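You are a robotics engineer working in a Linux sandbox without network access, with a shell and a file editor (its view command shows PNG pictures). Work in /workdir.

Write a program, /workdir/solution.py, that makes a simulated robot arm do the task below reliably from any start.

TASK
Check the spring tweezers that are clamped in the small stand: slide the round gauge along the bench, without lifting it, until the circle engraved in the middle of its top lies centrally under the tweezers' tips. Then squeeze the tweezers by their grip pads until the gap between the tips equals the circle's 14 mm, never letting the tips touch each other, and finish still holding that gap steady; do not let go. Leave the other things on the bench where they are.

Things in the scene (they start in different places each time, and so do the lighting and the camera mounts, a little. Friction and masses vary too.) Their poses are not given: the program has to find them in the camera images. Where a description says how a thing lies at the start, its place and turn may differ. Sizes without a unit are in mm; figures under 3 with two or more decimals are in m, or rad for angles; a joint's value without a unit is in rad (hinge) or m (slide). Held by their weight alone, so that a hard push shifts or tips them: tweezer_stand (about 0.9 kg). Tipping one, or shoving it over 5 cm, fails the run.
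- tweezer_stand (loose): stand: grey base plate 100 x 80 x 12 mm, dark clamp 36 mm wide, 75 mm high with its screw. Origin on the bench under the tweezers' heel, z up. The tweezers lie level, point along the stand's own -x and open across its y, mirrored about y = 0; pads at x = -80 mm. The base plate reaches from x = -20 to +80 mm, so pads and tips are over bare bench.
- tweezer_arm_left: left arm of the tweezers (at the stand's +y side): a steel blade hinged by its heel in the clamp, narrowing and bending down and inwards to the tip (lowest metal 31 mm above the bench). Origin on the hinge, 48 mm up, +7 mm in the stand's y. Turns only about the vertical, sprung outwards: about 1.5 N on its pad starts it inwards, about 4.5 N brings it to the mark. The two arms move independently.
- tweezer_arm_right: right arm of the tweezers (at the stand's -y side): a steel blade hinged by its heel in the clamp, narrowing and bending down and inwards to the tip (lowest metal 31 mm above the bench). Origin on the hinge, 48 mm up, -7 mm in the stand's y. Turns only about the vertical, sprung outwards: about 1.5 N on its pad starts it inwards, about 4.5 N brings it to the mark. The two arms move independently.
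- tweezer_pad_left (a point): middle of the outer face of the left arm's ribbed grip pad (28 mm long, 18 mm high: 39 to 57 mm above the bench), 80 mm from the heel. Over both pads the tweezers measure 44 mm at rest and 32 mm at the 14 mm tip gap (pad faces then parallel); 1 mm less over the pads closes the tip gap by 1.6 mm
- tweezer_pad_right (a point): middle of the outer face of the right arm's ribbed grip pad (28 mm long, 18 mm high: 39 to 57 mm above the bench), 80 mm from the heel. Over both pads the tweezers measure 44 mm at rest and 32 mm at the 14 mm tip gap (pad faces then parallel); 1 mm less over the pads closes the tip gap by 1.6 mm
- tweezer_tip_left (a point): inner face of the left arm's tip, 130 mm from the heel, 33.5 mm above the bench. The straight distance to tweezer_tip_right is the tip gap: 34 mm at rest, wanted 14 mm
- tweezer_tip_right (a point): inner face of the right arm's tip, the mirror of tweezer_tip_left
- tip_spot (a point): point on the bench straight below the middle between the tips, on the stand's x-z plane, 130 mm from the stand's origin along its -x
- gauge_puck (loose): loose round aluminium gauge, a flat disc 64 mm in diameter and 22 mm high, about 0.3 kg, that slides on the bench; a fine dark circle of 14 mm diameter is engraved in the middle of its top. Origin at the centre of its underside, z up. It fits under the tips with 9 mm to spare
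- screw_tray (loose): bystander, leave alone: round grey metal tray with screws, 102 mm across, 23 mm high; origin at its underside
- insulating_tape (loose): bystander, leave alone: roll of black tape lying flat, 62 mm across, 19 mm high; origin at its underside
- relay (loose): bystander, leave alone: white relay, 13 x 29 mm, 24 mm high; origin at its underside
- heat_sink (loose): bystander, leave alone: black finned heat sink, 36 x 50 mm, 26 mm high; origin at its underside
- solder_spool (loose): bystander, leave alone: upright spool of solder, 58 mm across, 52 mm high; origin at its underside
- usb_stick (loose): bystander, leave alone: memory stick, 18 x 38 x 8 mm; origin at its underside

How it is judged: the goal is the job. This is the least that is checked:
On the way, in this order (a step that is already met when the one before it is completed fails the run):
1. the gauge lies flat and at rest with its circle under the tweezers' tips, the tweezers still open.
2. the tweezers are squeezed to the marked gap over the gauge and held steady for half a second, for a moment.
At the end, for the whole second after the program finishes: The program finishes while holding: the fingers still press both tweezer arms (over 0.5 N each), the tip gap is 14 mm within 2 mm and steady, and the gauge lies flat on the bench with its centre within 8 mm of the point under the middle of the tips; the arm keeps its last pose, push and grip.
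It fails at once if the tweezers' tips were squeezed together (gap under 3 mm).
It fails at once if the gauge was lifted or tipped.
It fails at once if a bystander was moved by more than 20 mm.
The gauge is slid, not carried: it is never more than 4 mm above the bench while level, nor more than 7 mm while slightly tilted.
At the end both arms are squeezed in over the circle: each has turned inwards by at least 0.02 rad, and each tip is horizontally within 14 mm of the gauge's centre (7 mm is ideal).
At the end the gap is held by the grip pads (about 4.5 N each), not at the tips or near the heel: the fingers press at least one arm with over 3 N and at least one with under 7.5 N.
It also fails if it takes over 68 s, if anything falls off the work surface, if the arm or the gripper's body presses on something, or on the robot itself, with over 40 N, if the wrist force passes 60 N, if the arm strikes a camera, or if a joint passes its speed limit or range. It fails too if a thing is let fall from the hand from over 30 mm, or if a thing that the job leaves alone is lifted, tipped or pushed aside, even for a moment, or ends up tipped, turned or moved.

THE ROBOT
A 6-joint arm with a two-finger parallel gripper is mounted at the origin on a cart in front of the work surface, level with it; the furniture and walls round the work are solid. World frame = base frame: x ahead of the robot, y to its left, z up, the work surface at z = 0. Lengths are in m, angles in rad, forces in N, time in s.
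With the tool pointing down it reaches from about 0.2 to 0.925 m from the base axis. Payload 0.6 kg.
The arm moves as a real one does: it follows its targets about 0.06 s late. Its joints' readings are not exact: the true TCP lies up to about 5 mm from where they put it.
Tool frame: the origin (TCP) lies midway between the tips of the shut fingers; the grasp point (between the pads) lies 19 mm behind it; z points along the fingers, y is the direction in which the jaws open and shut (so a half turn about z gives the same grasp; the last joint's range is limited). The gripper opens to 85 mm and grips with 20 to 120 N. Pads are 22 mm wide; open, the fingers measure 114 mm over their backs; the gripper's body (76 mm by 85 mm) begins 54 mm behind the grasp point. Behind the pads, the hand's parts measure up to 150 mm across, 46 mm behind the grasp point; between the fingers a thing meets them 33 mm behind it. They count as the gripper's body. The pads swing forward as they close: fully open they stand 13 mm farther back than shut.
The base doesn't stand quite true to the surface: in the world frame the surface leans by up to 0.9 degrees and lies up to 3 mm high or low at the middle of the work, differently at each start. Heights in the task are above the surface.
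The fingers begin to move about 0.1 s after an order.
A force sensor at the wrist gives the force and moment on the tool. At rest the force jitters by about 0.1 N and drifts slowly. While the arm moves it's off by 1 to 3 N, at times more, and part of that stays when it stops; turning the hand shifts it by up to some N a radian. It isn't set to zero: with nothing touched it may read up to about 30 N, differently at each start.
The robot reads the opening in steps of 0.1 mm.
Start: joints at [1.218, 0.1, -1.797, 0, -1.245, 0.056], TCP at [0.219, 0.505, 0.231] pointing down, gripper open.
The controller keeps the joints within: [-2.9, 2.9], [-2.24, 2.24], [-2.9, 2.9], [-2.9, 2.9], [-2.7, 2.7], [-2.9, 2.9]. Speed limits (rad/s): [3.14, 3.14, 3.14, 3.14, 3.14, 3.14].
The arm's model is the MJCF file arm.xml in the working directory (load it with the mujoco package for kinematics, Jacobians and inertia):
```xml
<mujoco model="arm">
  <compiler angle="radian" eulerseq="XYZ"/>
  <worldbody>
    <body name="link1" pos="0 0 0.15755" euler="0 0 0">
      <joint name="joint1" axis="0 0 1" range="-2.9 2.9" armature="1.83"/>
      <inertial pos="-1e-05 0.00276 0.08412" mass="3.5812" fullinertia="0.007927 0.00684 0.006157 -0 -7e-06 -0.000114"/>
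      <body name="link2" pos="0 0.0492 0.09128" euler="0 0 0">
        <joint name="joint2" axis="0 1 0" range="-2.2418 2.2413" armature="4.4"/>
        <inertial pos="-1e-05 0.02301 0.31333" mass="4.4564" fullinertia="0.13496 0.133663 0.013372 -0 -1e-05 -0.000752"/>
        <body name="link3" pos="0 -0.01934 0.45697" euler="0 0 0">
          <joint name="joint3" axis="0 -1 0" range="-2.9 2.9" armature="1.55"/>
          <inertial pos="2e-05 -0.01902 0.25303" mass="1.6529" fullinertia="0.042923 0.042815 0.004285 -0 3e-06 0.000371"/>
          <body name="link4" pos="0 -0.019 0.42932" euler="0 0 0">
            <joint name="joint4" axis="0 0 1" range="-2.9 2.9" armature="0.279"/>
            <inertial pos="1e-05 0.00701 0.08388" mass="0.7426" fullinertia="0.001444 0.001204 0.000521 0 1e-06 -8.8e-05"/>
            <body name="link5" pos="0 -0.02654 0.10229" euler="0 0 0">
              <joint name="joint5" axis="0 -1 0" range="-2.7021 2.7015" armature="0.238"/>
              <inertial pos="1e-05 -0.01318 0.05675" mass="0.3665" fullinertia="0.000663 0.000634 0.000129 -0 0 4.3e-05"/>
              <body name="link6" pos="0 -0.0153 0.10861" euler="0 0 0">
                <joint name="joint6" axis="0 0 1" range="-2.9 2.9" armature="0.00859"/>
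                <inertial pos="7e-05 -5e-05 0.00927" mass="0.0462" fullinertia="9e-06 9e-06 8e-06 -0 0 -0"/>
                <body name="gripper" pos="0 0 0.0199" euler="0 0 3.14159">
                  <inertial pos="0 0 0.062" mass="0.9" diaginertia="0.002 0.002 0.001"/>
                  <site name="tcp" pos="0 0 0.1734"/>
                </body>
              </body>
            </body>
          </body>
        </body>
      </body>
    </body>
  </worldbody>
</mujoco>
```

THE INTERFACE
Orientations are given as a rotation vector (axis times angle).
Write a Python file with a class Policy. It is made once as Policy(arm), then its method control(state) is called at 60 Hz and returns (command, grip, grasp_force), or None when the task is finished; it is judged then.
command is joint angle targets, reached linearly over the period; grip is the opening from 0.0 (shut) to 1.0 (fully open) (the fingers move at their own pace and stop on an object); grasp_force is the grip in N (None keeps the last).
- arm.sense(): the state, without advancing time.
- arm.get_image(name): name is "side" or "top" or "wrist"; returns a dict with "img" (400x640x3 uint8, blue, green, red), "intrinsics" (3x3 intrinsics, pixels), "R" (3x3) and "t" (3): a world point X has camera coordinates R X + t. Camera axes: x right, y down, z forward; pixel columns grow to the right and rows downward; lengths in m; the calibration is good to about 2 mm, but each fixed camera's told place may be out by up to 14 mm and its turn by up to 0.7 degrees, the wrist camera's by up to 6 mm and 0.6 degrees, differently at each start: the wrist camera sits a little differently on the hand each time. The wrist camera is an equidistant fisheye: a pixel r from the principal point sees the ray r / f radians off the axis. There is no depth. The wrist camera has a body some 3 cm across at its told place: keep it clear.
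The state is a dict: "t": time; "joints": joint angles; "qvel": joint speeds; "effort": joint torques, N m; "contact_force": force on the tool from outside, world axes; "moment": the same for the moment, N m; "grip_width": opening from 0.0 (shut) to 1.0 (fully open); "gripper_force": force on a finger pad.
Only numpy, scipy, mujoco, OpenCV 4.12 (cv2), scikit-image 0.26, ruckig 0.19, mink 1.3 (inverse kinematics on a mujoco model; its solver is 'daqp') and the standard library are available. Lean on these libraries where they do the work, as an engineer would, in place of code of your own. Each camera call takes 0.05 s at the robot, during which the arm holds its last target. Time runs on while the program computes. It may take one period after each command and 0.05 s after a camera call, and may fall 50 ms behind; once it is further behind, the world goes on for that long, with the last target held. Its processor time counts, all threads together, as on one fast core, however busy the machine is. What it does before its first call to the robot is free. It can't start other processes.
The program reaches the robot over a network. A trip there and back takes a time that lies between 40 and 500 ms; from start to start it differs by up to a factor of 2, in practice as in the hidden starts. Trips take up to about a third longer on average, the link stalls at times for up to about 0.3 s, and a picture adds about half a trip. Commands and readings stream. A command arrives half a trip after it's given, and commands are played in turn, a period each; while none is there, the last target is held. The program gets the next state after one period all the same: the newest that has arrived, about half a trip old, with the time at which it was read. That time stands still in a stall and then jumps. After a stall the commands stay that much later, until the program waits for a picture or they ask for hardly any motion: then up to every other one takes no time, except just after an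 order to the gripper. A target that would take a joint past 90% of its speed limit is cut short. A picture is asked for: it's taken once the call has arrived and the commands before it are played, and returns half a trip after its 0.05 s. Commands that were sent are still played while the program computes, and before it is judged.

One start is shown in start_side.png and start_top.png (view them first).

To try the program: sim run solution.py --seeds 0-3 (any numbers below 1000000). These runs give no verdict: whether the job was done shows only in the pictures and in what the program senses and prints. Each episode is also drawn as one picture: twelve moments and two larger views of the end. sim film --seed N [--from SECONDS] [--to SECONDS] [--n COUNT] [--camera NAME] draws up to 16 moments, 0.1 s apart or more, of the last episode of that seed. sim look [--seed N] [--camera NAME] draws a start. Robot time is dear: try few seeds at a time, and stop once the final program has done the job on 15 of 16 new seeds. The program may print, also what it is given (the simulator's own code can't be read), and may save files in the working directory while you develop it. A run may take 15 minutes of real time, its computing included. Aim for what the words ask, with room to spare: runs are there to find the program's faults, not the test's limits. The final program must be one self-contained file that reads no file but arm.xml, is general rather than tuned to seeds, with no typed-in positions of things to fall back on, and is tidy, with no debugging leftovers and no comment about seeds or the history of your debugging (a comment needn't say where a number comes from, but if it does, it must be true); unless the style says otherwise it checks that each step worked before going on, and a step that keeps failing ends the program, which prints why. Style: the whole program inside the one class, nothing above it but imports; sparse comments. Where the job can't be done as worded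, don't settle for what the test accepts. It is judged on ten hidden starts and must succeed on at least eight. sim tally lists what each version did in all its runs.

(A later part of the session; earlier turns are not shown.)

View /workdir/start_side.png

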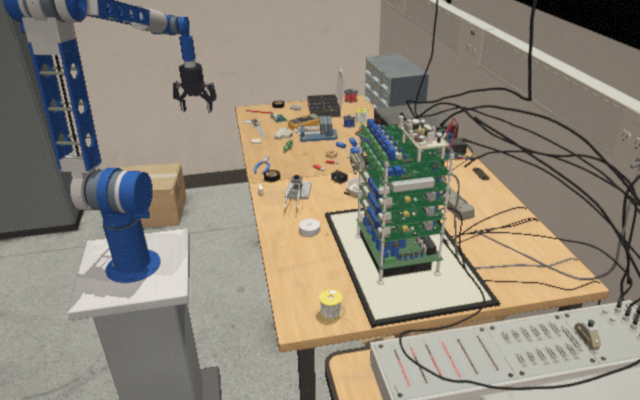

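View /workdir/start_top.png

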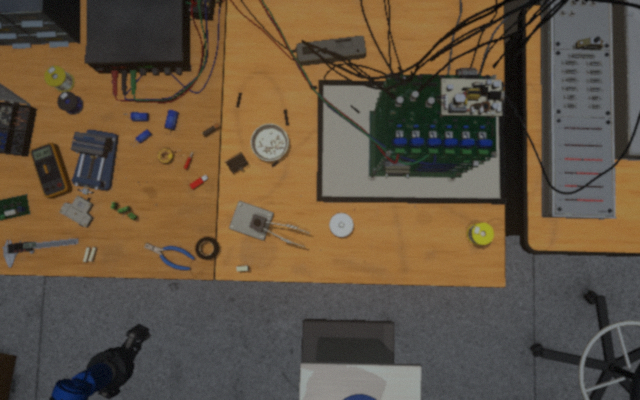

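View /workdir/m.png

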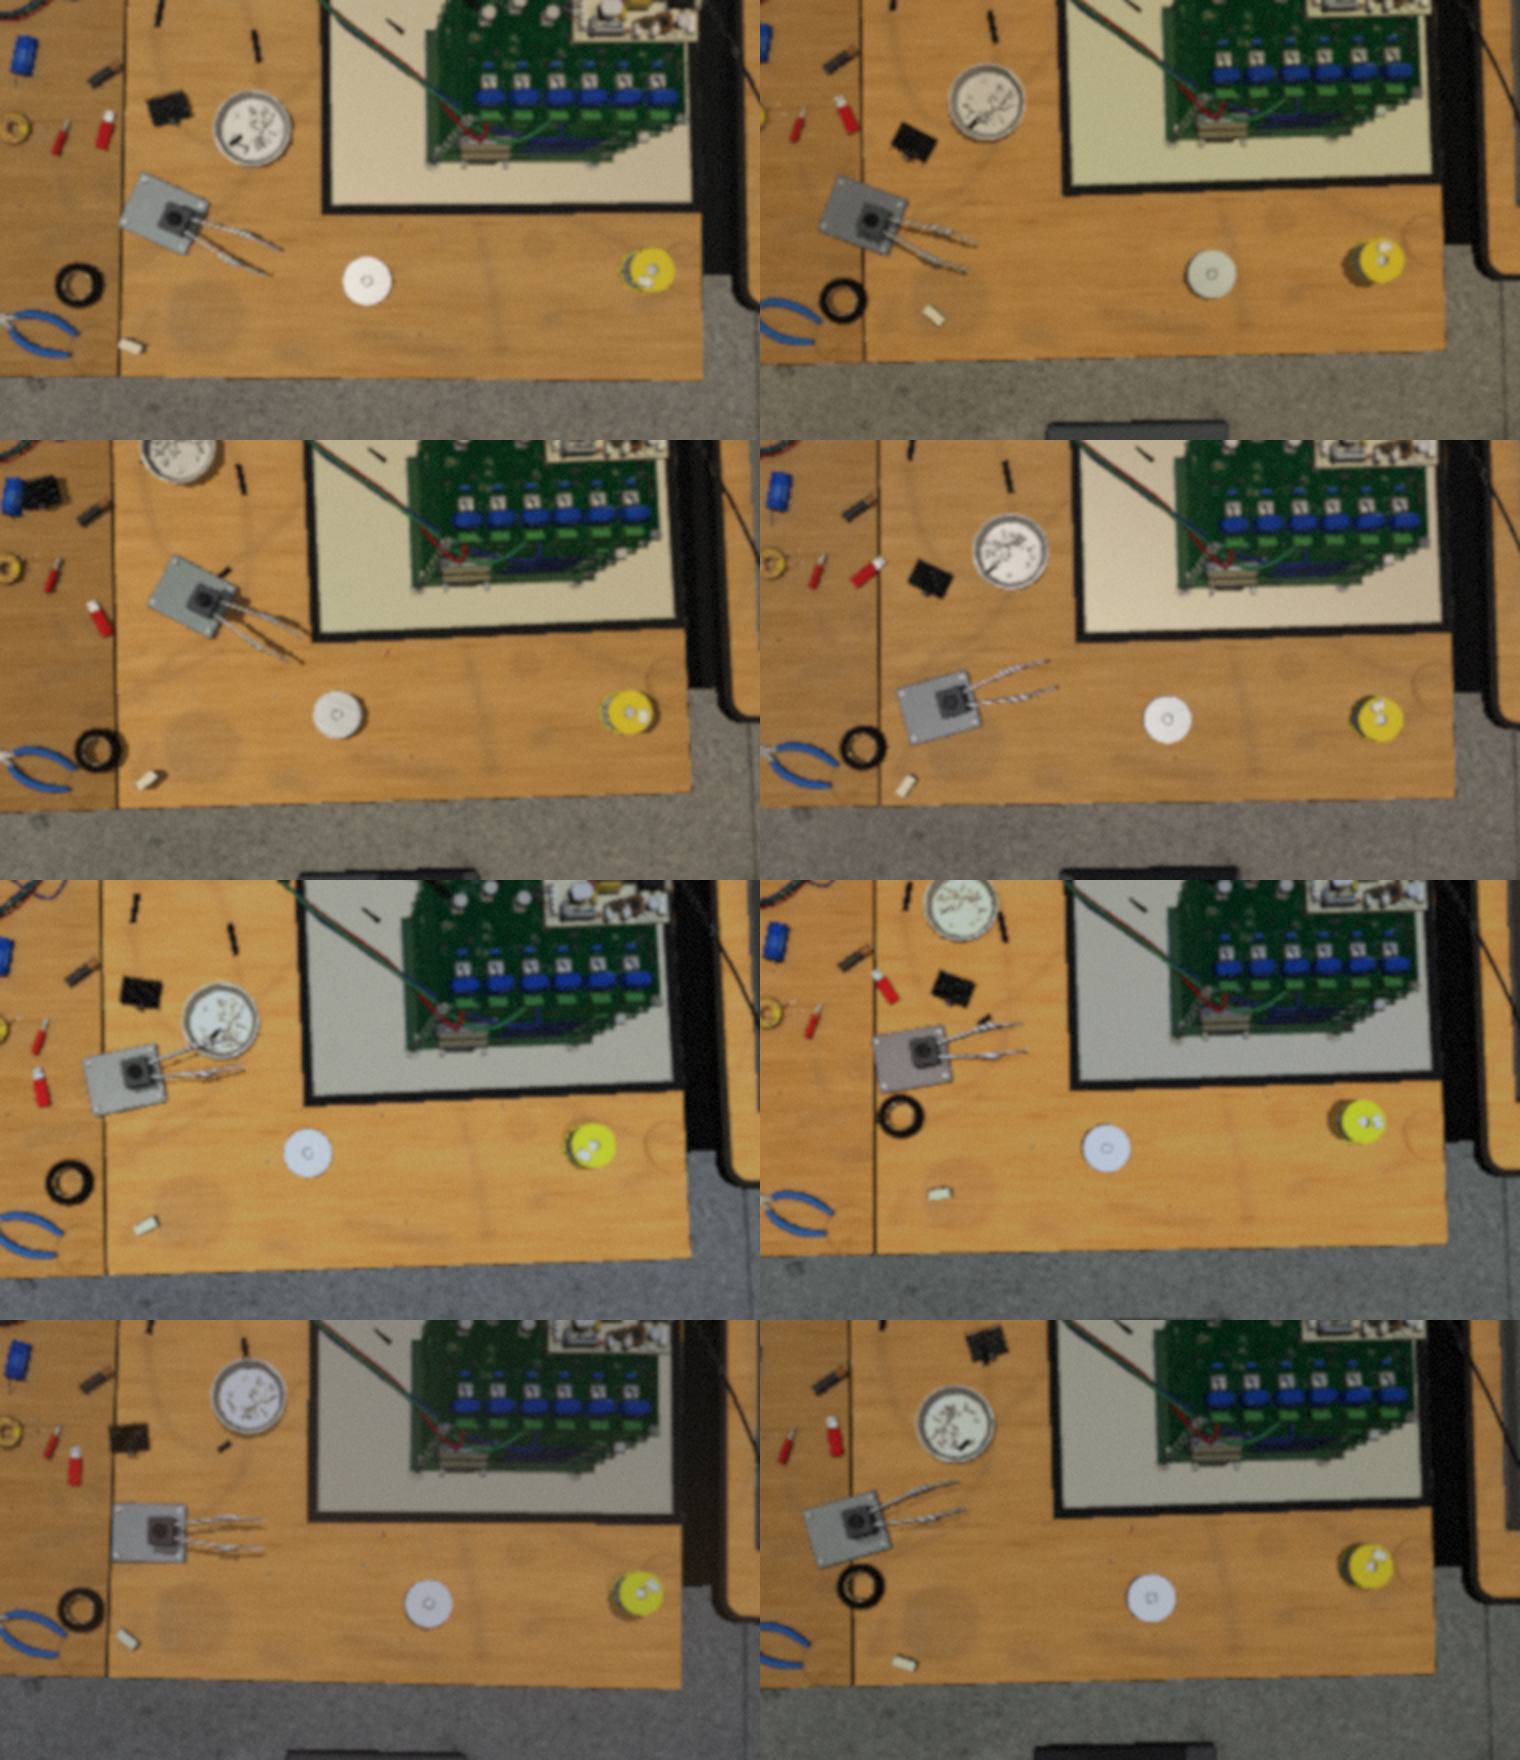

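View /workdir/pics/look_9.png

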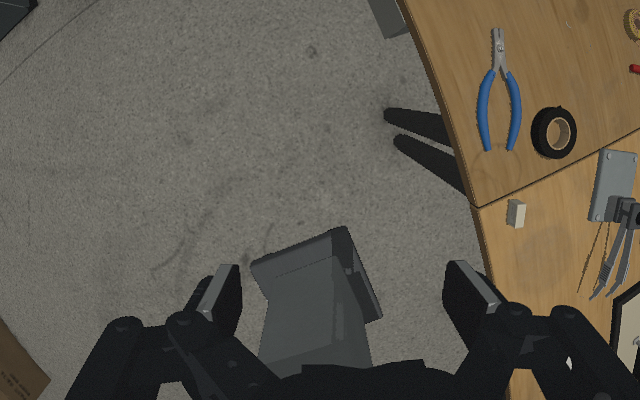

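```bash
cd /workdir; mkdir -p d; cat > probe0.py <<'E'
import numpy as np, mujoco, pickle, time
np.set_printoptions(precision=4,suppress=True)
class Policy:
    def __init__(s,arm):
        s.arm=arm
    def control(s,st):
        m=mujoco.MjModel.from_xml_path('arm.xml');d=mujoco.MjData(m);d.qpos[:]=st['joints'];mujoco.mj_kinematics(m,d)
        p=d.site_xpos[0];R=d.site_xmat[0].reshape(3,3);print(st,p,R)
        for n in('top','side','wrist'):
            im=s.arm.get_image(n);c=-im['R'].T@im['t'];print(n,im['intrinsics'],im['R'],c,s.arm.sense()['t'],list(im))
        print(R.T@(c-p),R.T@im['R'].T)
E
sim run probe0.py --seeds 4; sim look --seed 4 --camera side; sim look --seed 4 --camera wrist; ls pics
```

```text
seed 4: ran (1.67 s)
  peaks (forces smoothed over 0.04 s; joint_speed as a share of its limit): {'wrist_N': 0.03, 'joint_speed': 0.0}
  printed:
    {'t': 0.0, 'joints': array([ 1.2184,  0.0998, -1.7984,  0.0001, -1.2447,  0.0564]), 'qvel': array([-0.0003,  0.0009, -0.0004, -0.0017, -0.0016,  0.001 ]), 'effort': array([ -0.1418, -18.9822,  14.006 ,  -0.4646,   0.011 ,  -0.0047]), 'contact_force': array([-7.1019, -0.5753, -2.159 ]), 'moment': array([ 0.008 ,  0.2195, -0.0738]), 'gripper_force': 0.0, 'grip_width': 1.0005386416861828} [0.2184 0.5041 0.2306] [[ 0.3975  0.9176 -0.0006]
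     [ 0.9176 -0.3975 -0.0013]
     [-0.0014 -0.     -1.    ]]
    top [[513.0594   0.     324.9739]
     [  0.     513.0594 201.173 ]
     [  0.       0.       1.    ]] [[-0.0381 -0.9992  0.0084]
     [-0.998   0.0376 -0.0514]
     [ 0.051  -0.0103 -0.9986]] [0.4994 0.1104 1.3619] 0.1 ['img', 'intrinsics', 'R', 't']
    side [[538.3305   0.     320.2486]
     [  0.     538.3305 205.0697]
     [  0.       0.       1.    ]] [[ 0.9804 -0.1972  0.0056]
     [-0.1008 -0.5254 -0.8448]
     [ 0.1695  0.8277 -0.535 ]] [ 0.2829 -1.2571  0.9427] 0.2417 ['img', 'intrinsics', 'R', 't']
    wrist [[356.6242   0.     317.6865]
     [  0.     356.6242 198.4503]
     [  0.       0.       1.    ]] [[ 0.9177 -0.3972  0.001 ]
     [-0.3823 -0.8826  0.2735]
     [-0.1077 -0.2514 -0.9619]] [0.2385 0.5711 0.3734] 0.3417 ['img', 'intrinsics', 'R', 't']
    [ 0.0693 -0.0081 -0.1429] [[ 0.0004 -0.9622 -0.2722]
     [ 1.      0.0001  0.0011]
     [-0.001  -0.2722  0.9622]]
1 run
picture: /workdir/pics/look_11.png
picture: /workdir/pics/look_12.png
look_1.png
look_10.png
look_11.png
look_12.png
look_2.png
look_3.png
look_4.png
look_5.png
look_6.png
look_7.png
look_8.png
look_9.png
```

```bash
cd /workdir; python3 -c "
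import cv2,numpy as np
a=cv2.resize(cv2.imread('pics/look_11.png')[100:330,230:500],None,fx=4,fy=4,interpolation=cv2.INTER_CUBIC)
b=cv2.resize(cv2.imread('pics/look_5.png')[130:245,195:330],None,fx=8,fy=8,interpolation=cv2.INTER_CUBIC)
cv2.imwrite('m.png',np.hstack([a,b]))"; for s in $(seq 8 31); do sim look --seed $s --camera top >/dev/null; done; python3 -c "
import cv2,numpy as np
I=[cv2.imread(f'pics/look_{i}.png')[90:310,160:540] for i in range(13,37)]
I=[cv2.resize(i,None,fx=1.3,fy=1.3,interpolation=cv2.INTER_CUBIC) for i in I]
for k,i in enumerate(I): cv2.putText(i,str(k+8),(5,280),0,.8,(255,255,255),2)
cv2.imwrite('m2.png',np.vstack([np.hstack(I[i:i+4]) for i in range(0,24,4)]))"
```

View /workdir/m.png

View /workdir/m2.png

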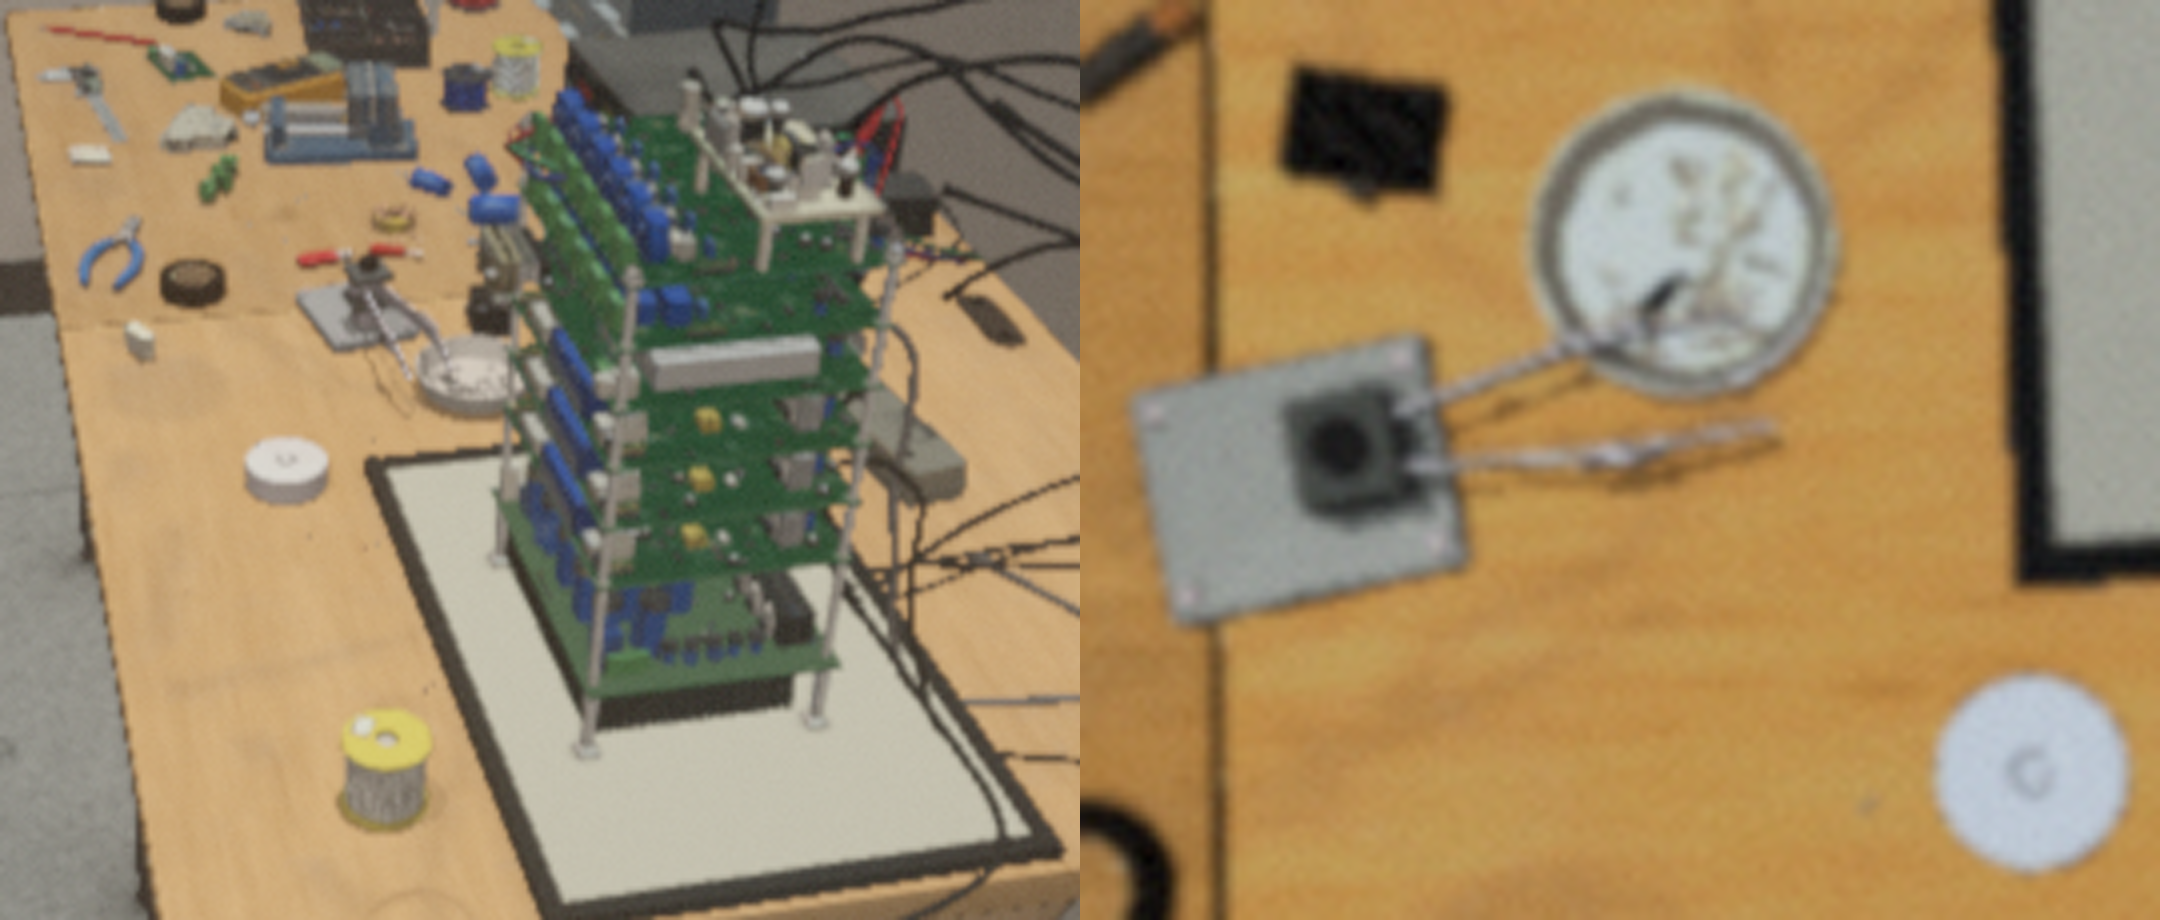

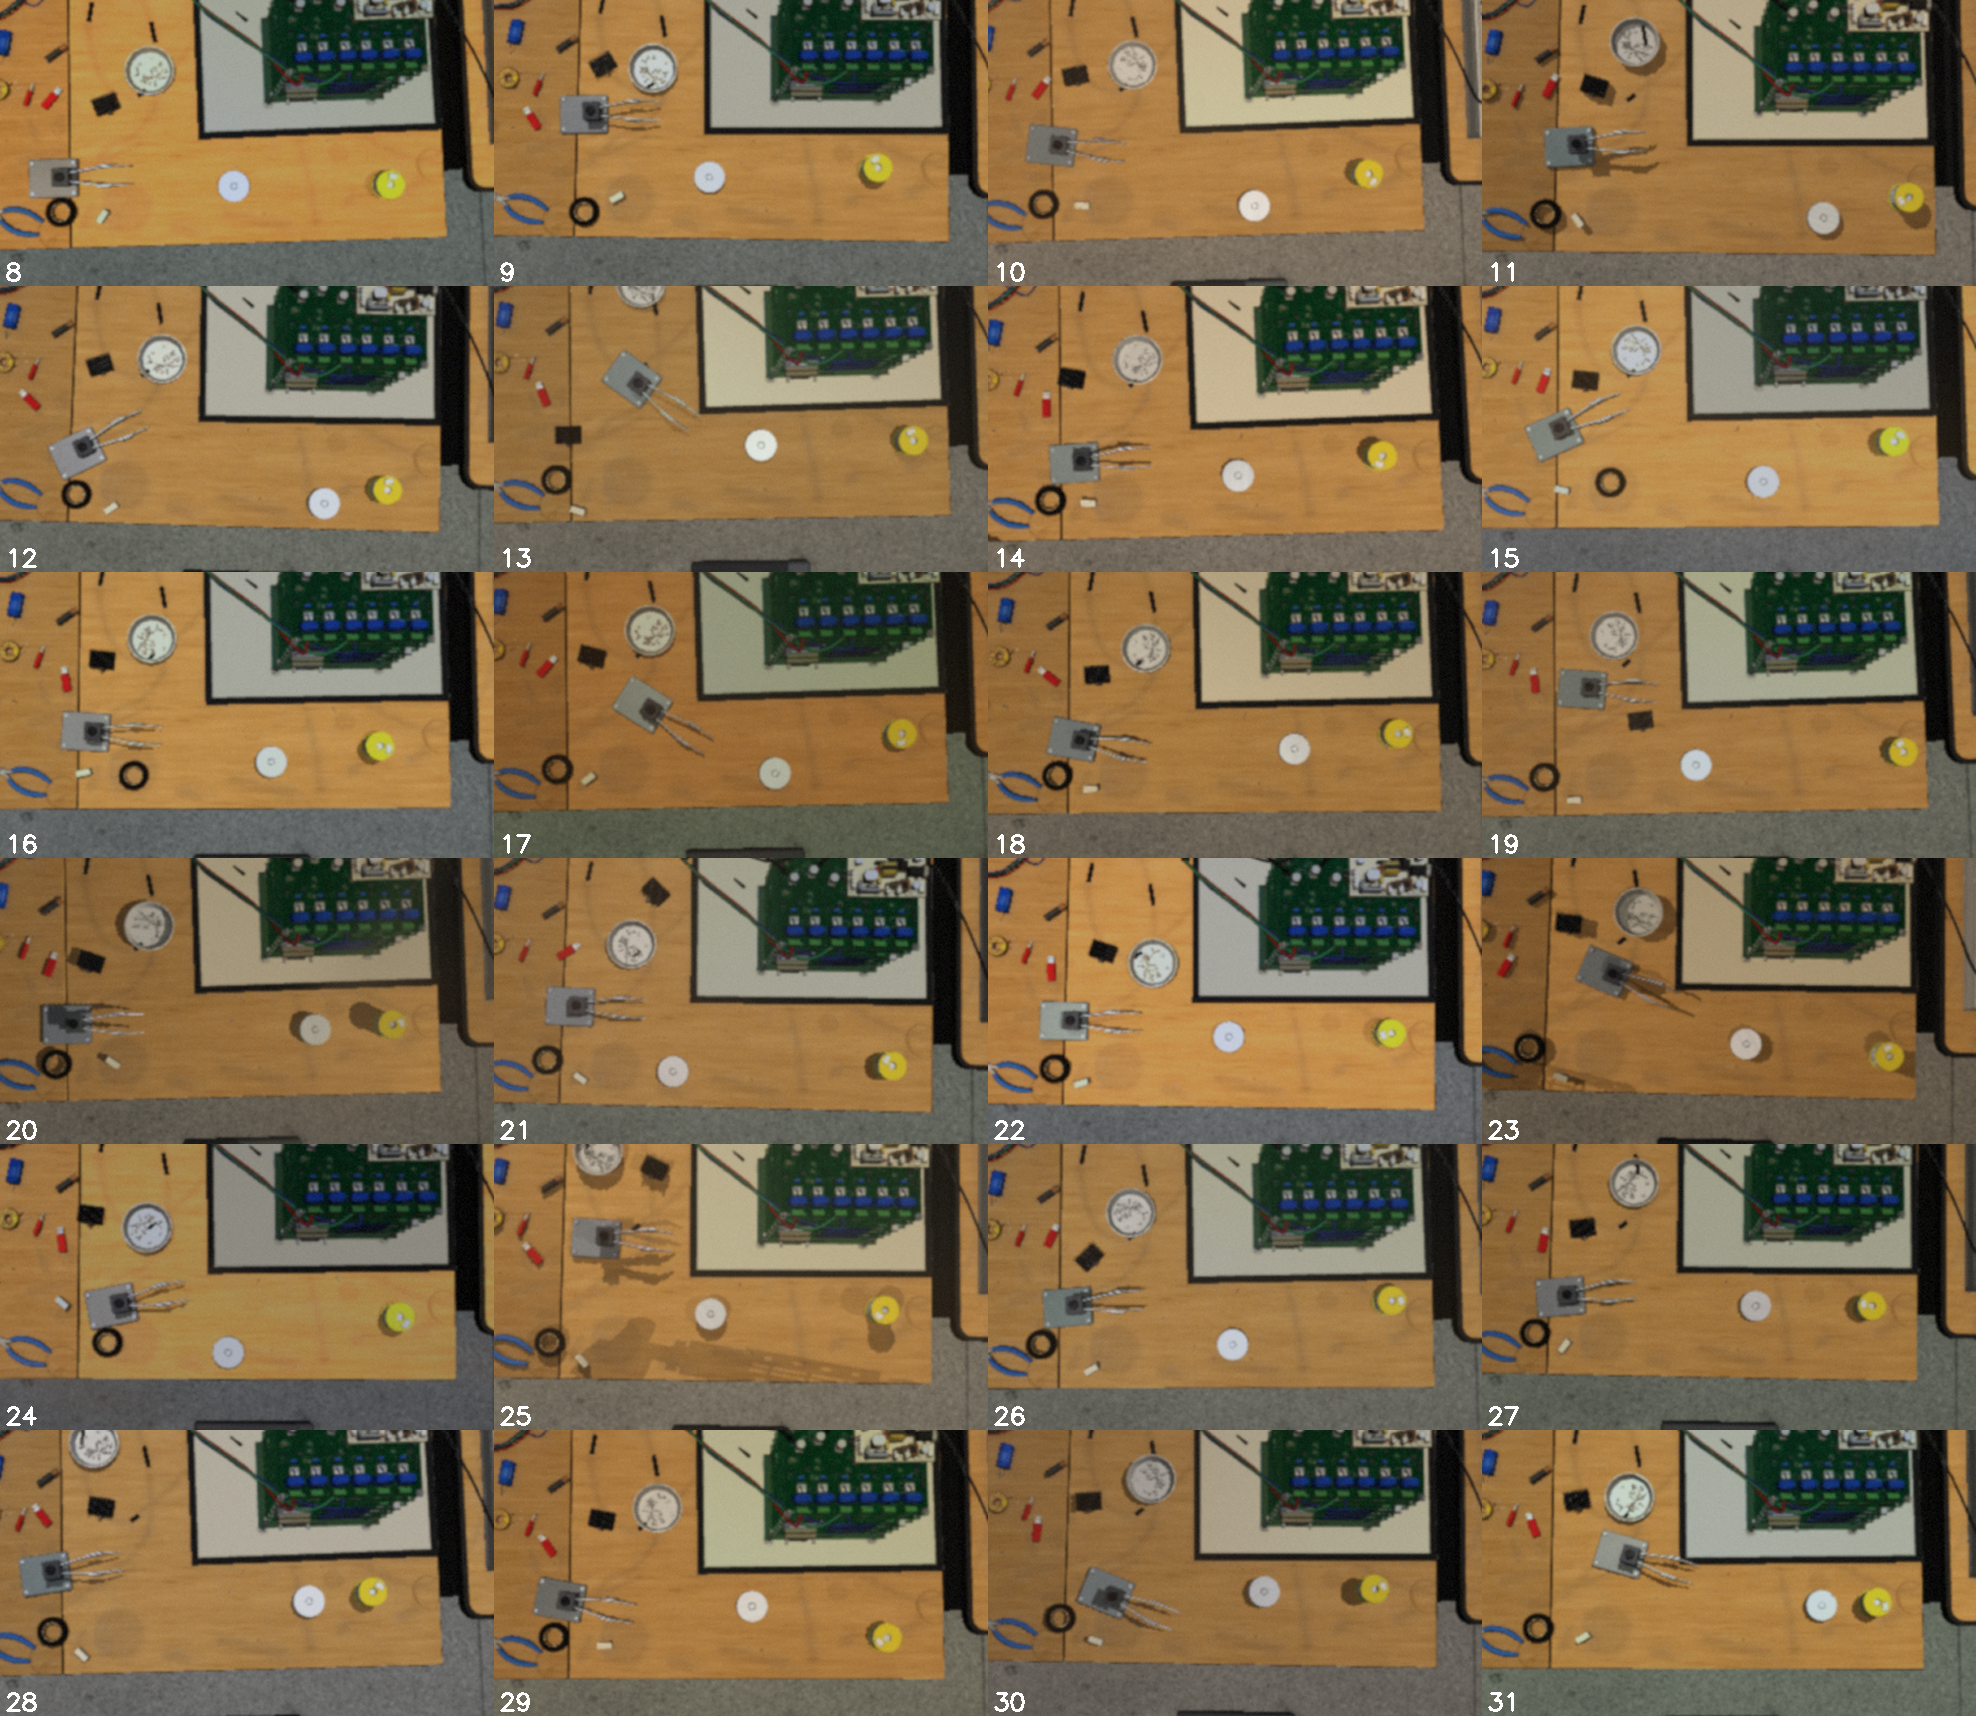

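```bash
cd /workdir; mkdir -p tops; for i in 1 2 3 4 5 6 7 8; do cp pics/look_$i.png tops/$((i-1)).png; done; for i in $(seq 13 36); do cp pics/look_$i.png tops/$((i-5)).png; done
cat > base.py <<'E'
import cv2
import mujoco
import numpy as np
from scipy import ndimage
from scipy.optimize import least_squares
from scipy.spatial.transform import Rotation


class Policy:
    DT = 1 / 60
    GAUGE_R, GAUGE_H = 0.032, 0.022
    CELL = 0.0025
    MAP_ORIGIN, MAP_SHAPE = np.array([0.2, -0.55]), (260, 440)

    def __init__(self, arm):
        cv2.setNumThreads(1)
        self.arm = arm
        self.model = mujoco.MjModel.from_xml_path("arm.xml")
        self.data = mujoco.MjData(self.model)
        self.q = None
        self.grip = 1.0
        self.steps = self.job()

    def control(self, state):
        self.state = state
        if self.q is None:
            self.q = np.array(state["joints"])
        try:
            next(self.steps)
        except StopIteration:
            return None
        except RuntimeError as why:
            print("Stopped:", why)
            return None
        return self.q.copy(), self.grip, 20.0

    def fk(self, q):
        self.data.qpos[:] = q
        mujoco.mj_kinematics(self.model, self.data)
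        return self.data.site_xpos[0].copy(), self.data.site_xmat[0].reshape(3, 3).copy()

    def ik(self, pose, q):
        c, s = np.cos(pose[3]), np.sin(pose[3])
        want = np.array([[c, s, 0], [s, -c, 0], [0, 0, -1]])
        jac = np.zeros((6, 6))
        for _ in range(20):
            p, rot = self.fk(q)
            err = np.r_[pose[:3] - p, cv2.Rodrigues(want @ rot.T)[0].ravel()]
            if np.abs(err).max() < 2e-5:
                break
            mujoco.mj_comPos(self.model, self.data)
            mujoco.mj_jacSite(self.model, self.data, jac[:3], jac[3:], 0)
            q = q + np.linalg.solve(jac.T @ jac + 1e-6 * np.eye(6), jac.T @ err)
        return q

    def pose(self):
        p, rot = self.fk(self.q)
        return np.r_[p, np.arctan2(rot[1, 0], rot[0, 0])]

    def move(self, goal, speed=0.25):
        start = self.pose()
        step = np.asarray(goal) - start
        dist = np.linalg.norm(step[:3])
        n = int(max(1.5 * dist / speed, 1.8 * np.sqrt(dist), abs(step[3]) / 1.0, 0.3) / self.DT)
        for s in np.arange(1, n + 1) / n:
            self.q = self.ik(start + step * s ** 3 * (10 - 15 * s + 6 * s * s), self.q)
            yield

    def wait(self, seconds):
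        for _ in range(int(seconds / self.DT)):
            yield

    def overhead(self, shot, z):
        i, j = np.indices(self.MAP_SHAPE)
        pts = np.dstack([self.MAP_ORIGIN[0] + i * self.CELL, self.MAP_ORIGIN[1] + j * self.CELL, np.full(i.shape, z)])
        uv = (pts @ shot["R"].T + shot["t"]) @ shot["intrinsics"].T
        uv = (uv[..., :2] / uv[..., 2:]).astype(np.float32)
        return cv2.remap(cv2.GaussianBlur(shot["img"], (0, 0), 0.6), uv, None, cv2.INTER_LINEAR).astype(np.float32)

    def survey(self, shot):
        img = self.overhead(shot, 0.017)
        b, g, r = cv2.split(img)
        warmth = (r - b) / (r + b + 20)
        wood = (warmth > 0.25) & (g > 0.5 * r) & (g < 0.85 * r)
        woody = np.clip(warmth / np.median(warmth[wood]), 0, 1)
        light = img.mean(2) / np.median(img.mean(2)[wood])
        colour = (img.max(2) - img.min(2)) / (img.max(2) + img.min(2) + 20)
        grey = np.clip((0.28 - colour) / 0.14, 0, 1)
        x, y = (np.indices((81, 81)) - 40) * self.CELL

        def mean(image, mask):
            return cv2.filter2D(image, -1, (mask / mask.sum()).astype(np.float32))

        def peak(score):
            at = np.unravel_index(score.argmax(), score.shape)
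            return score[at], self.MAP_ORIGIN + np.array(at) * self.CELL

        rad = np.hypot(x, y)
        gauge = peak(mean(grey * np.clip(light, 0, 1), rad < 0.030) * mean(woody, (rad > 0.034) & (rad < 0.044)))
        plate_like = grey * np.clip((light - 0.25) / 0.25, 0, 1)
        dark = np.clip((0.9 - light) / 0.4, 0, 1) * grey
        best = (-1,)
        for yaw in np.radians(np.arange(-180, 180, 6)):
            u, v = x * np.cos(yaw) + y * np.sin(yaw), y * np.cos(yaw) - x * np.sin(yaw)
            out = np.maximum(abs(u - 0.03) - 0.05, abs(v) - 0.04)
            clamp = np.maximum(abs(u - 0.012), abs(v))
            score = mean(plate_like, (out < -0.002) & (clamp > 0.024)) * mean(woody, (out > 0.002) & (out < 0.012))
            score *= 0.5 + 0.5 * mean(dark, clamp < 0.016)
            best = max(best, (*peak(score), yaw), key=lambda c: c[0])
        return gauge, best
E
cat > t_top.py <<'E'
from base import *
import time
P=Policy.__new__(Policy)
K=np.array([[513.06,0,324.97],[0,513.06,201.17],[0,0,1]]);R=np.array([[-0.0381,-0.9992,0.0084],[-0.998,0.0376,-0.0514],[0.051,-0.0103,-0.9986]]);t=-R@[0.4994,0.1104,1.3619]
for s in range(32):
    t0=time.time();g,b=P.survey(dict(img=cv2.imread(f'tops/{s}.png'),intrinsics=K,R=R,t=t))
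    print(s,round(g[0],2),g[1],round(b[0],2),b[1],round(np.degrees(b[2])),round(time.time()-t0,2))
E
python3 t_top.py
```

```text
0 0.94 [0.49   0.0525] 0.88 [0.5775 0.2875] 66 2.11
1 0.93 [ 0.495 -0.06 ] 0.92 [0.5775 0.3675] 66 2.22
2 0.96 [0.5  0.09] 0.89 [0.6475 0.2475] 60 2.7
3 0.95 [0.49 0.  ] 0.87 [0.525  0.2675] 102 2.58
4 0.94 [0.505 0.13 ] 0.91 [0.615 0.335] 102 2.56
5 0.95 [0.5075 0.0775] 0.89 [0.64 0.3 ] 96 2.12
6 0.95 [ 0.485  -0.0275] 0.9 [0.5875 0.305 ] 84 2.09
7 0.93 [0.4925 0.02  ] 0.9 [0.605 0.385] 102 2.3
8 0.94 [0.485  0.0625] 0.86 [0.515  0.3925] 90 2.38
9 0.96 [0.5025 0.0975] 0.92 [0.64   0.3175] 90 2.22
10 0.94 [ 0.4425 -0.0025] 0.84 [0.5775 0.3725] 84 2.02
11 0.9 [ 0.4125 -0.1525] 0.89 [0.575  0.3225] 90 2.24
12 0.94 [ 0.415  -0.1175] 0.89 [0.5475 0.3475] 114 2.46
13 0.92 [ 0.535  -0.0075] 0.85 [0.6625 0.225 ] 54 2.2
14 0.94 [0.475 0.03 ] 0.88 [0.515  0.3275] 90 2.24
15 0.92 [ 0.4625 -0.0325] 0.91 [0.585  0.3575] 114 2.23
16 0.95 [ 0.4725 -0.0125] 0.93 [0.545  0.3275] 84 2.49
17 0.93 [ 0.45   -0.0325] 0.89 [0.58  0.205] 54 2.18
18 0.95 [ 0.4975 -0.085 ] 0.89 [0.5275 0.33  ] 78 2.13
19 0.96 [0.4725 0.1025] 0.87 [0.63   0.2975] 84 2.54
20 0.9 [ 0.5075 -0.1025] 0.87 [0.5375 0.3675] 90 2.09
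21 0.95 [0.4325 0.175 ] 0.86 [0.5675 0.3475] 84 2.01
22 0.96 [0.4975 0.0475] 0.9 [0.54   0.3475] 84 2.05
23 0.95 [0.4825 0.    ] 0.91 [0.6275 0.2525] 66 2.16
24 0.94 [0.44  0.075] 0.88 [0.5475 0.2775] 102 1.74
25 0.96 [0.5175 0.095 ] 0.9 [0.6775 0.29  ] 84 2.25
26 0.94 [0.455  0.0425] 0.84 [0.545 0.34 ] 96 1.94
27 0.96 [ 0.53 -0.02] 0.88 [0.565  0.3425] 96 1.84
28 0.91 [ 0.5075 -0.09  ] 0.93 [0.5875 0.4075] 96 1.66
29 0.96 [0.5025 0.0125] 0.88 [0.525 0.37 ] 78 1.67
30 0.94 [ 0.53  -0.025] 0.91 [0.5275 0.2675] 66 1.85
31 0.93 [ 0.4975 -0.1525] 0.89 [0.6075 0.22  ] 72 1.77
```

```bash
cd /workdir; cp base.py probe1.py; cat >> probe1.py <<'E'

    def snap(self,name):
        yield from self.wait(0.3)
        s=self.arm.get_image('wrist'); s['q']=self.q.copy(); s['st']=self.arm.sense(); self.log[name]=s
        for q in (self.q,s['st']['joints']):
            p,R=self.fk(q);print(name,round(s['st']['t'],2),np.round(1000*R.T@(-s['R'].T@s['t']-p),2),np.round(cv2.Rodrigues(R.T@s['R'].T)[0].ravel(),4),s['st']['grip_width']*85)
    def job(self):
        import pickle
        self.log={}
        top=self.log['top']=self.arm.get_image('top')
        (_,g),(_,o,yaw)=self.log['sv']=self.survey(top)
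        print(g,o,yaw)
        u=np.array([np.cos(yaw),np.sin(yaw)])
        yield from self.snap('s')
        self.grip=0.5
        yield from self.move(np.r_[o-0.13*u,0.2,yaw])
        yield from self.move(np.r_[o-0.13*u,0.09,yaw]); yield from self.snap('a')
        yield from self.move(np.r_[o-0.19*u,0.04,yaw]); yield from self.snap('b')
        yield from self.move(np.r_[o-0.19*u,0.08,yaw])
        yield from self.move(np.r_[g-[0,0.05],0.08,np.pi/2]); yield from self.snap('c')
        yield from self.move(np.r_[o-0.08*u,0.12,yaw])
        self.grip=0.7
        yield from self.move(np.r_[o-0.08*u,0.12,yaw-np.pi])
        yield from self.move(np.r_[o-0.08*u,0.085,yaw-np.pi]); yield from self.snap('d')
        self.grip=32/85
        yield from self.wait(1);yield from self.snap('e')
        self.grip=0
        yield from self.wait(1);yield from self.snap('f')
        pickle.dump(self.log,open('d/p1_%d.pk'%(abs(o[1])*1e4),'wb'))
E
sim run probe1.py --seeds 31; sim run probe1.py --seeds 20;sim run probe1.py --seeds 9; ls d; python3 -c "
import cv2,numpy as np,pickle,glob
L=[pickle.load(open(f,'rb')) for f in sorted(glob.glob('d/p1*'))]
cv2.imwrite('m.png',np.vstack([np.hstack([l[k]['img'] for l in L]) for k in 'abcdf']))"
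```

View /workdir/m.png

```text
seed 31: ran (19.0 s, 0.65 s of it while the program computed)
  peaks (forces smoothed over 0.04 s; joint_speed as a share of its limit): {'wrist_N': 1.76, 'joint_speed': 0.56}
  printed:
    [ 0.505 -0.16 ] [0.6025 0.225 ] 1.2566370614359172
    s 1.19 [  69.1    -8.14 -142.58] [-0.2177 -0.2159  1.5596] 85.04578454332554
    s 1.19 [  69.27   -8.15 -142.85] [-0.2172 -0.2156  1.5597] 85.04578454332554
    a 5.45 [  69.41   -8.08 -143.3 ] [-0.2174 -0.2149  1.5596] 42.52289227166277
    a 5.45 [  69.3    -8.16 -142.83] [-0.2172 -0.2157  1.5596] 42.52289227166277
    b 6.38 [  69.24   -7.81 -143.05] [-0.2174 -0.2151  1.56  ] 42.52289227166277
    b 6.38 [  69.1    -8.04 -142.88] [-0.2172 -0.2156  1.5601] 42.52289227166277
    c 8.7 [  69.31   -8.27 -142.72] [-0.2169 -0.2157  1.5596] 42.52289227166277
    c 8.7 [  69.26   -8.19 -142.83] [-0.2171 -0.2156  1.5598] 42.52289227166277
    d 14.81 [  69.56   -7.77 -141.17] [-0.2179 -0.2119  1.5604] 59.503981264637005
    d 14.81 [  69.45   -7.87 -141.88] [-0.2176 -0.2135  1.56  ] 59.503981264637005
    e 16.24 [  69.28   -8.18 -142.93] [-0.2172 -0.2158  1.5598] 31.99742388758782
    e 16.24 [  69.29   -8.15 -142.86] [-0.2172 -0.2156  1.5597] 31.99742388758782
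    f 17.68 [  69.28   -8.18 -142.93] [-0.2172 -0.2158  1.5598] 0.0
    f 17.68 [  69.26   -8.13 -142.85] [-0.2172 -0.2155  1.5597] 0.0
seed 31 drawn, picture: /workdir/pics/film_2_31.png
1 run
seed 20: ran (19.42 s, 0.38 s of it while the program computed)
  peaks (forces smoothed over 0.04 s; joint_speed as a share of its limit): {'wrist_N': 3.17, 'joint_speed': 0.56}
  printed:
    [ 0.4925 -0.135 ] [0.5125 0.35  ] 1.5707963267948966
    s 0.98 [  69.1    -8.14 -142.59] [-0.2176 -0.2159  1.5597] 85.04578454332554
    s 0.98 [  69.28   -8.14 -142.89] [-0.2172 -0.2155  1.5597] 85.04578454332554
    a 4.53 [  69.45   -8.19 -142.77] [-0.2173 -0.2157  1.5592] 42.52289227166277
    a 4.53 [  69.26   -8.24 -142.43] [-0.2169 -0.2164  1.5595] 42.52289227166277
    b 5.53 [  69.15   -7.94 -142.85] [-0.2173 -0.2156  1.5599] 42.52289227166277
    b 5.53 [  69.02   -8.04 -142.79] [-0.2171 -0.2158  1.5601] 42.52289227166277
    c 8.46 [  69.46   -8.2  -142.88] [-0.2173 -0.2154  1.5593] 42.52289227166277
    c 8.46 [  69.28   -8.15 -142.86] [-0.2172 -0.2156  1.5597] 42.52289227166277
    d 15.14 [  69.3    -8.02 -142.31] [-0.2173 -0.2145  1.5597] 59.503981264637005
    d 15.14 [  69.32   -8.09 -142.52] [-0.2174 -0.215   1.5598] 59.503981264637005
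    e 16.61 [  69.19   -8.14 -142.91] [-0.2172 -0.2156  1.5596] 31.99742388758782
    e 16.61 [  69.27   -8.14 -142.88] [-0.2172 -0.2156  1.5597] 31.99742388758782
    f 18.09 [  69.19   -8.14 -142.91] [-0.2172 -0.2156  1.5596] 0.0
    f 18.09 [  69.28   -8.15 -142.86] [-0.2172 -0.2156  1.5598] 0.0
seed 20 drawn, picture: /workdir/pics/film_3_20.png
1 run
seed 9: ran (17.39 s, 0.61 s of it while the program computed)
  peaks (forces smoothed over 0.04 s; joint_speed as a share of its limit): {'wrist_N': 2.59, 'joint_speed': 0.56}
  printed:
    [0.5  0.12] [0.63   0.3525] 1.5707963267948966
    s 1.16 [  69.27   -8.12 -142.85] [-0.2173 -0.2156  1.5597] 85.04578454332554
    s 1.16 [  69.27   -8.13 -142.86] [-0.2172 -0.2156  1.5597] 85.04578454332554
    a 5.22 [  69.44   -8.07 -143.32] [-0.2174 -0.2149  1.5597] 42.52289227166277
    a 5.22 [  69.3    -8.17 -142.81] [-0.2172 -0.2157  1.5596] 42.52289227166277
    b 6.14 [  69.11   -8.   -142.66] [-0.2175 -0.2159  1.5596] 42.52289227166277
    b 6.14 [  69.06   -8.07 -142.79] [-0.2171 -0.2157  1.5601] 42.52289227166277
    c 7.87 [  69.36   -8.05 -142.74] [-0.2172 -0.2157  1.5595] 42.52289227166277
    c 7.87 [  69.27   -8.13 -142.88] [-0.2173 -0.2155  1.5597] 42.52289227166277
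    d 13.22 [  69.5    -7.87 -141.76] [-0.218  -0.2136  1.5603] 59.503981264637005
    d 13.22 [  69.36   -7.95 -142.18] [-0.2177 -0.2143  1.5599] 59.503981264637005
    e 14.64 [  69.38   -8.16 -142.88] [-0.2172 -0.2155  1.56  ] 31.99742388758782
    e 14.64 [  69.26   -8.15 -142.87] [-0.2172 -0.2156  1.5597] 31.99742388758782
    f 16.07 [  69.38   -8.16 -142.88] [-0.2172 -0.2155  1.56  ] 0.0
    f 16.07 [  69.25   -8.15 -142.89] [-0.2172 -0.2156  1.5597] 0.0
seed 9 drawn, picture: /workdir/pics/film_4_9.png
1 run
p1_2250.pk
p1_3500.pk
p1_3524.pk
```

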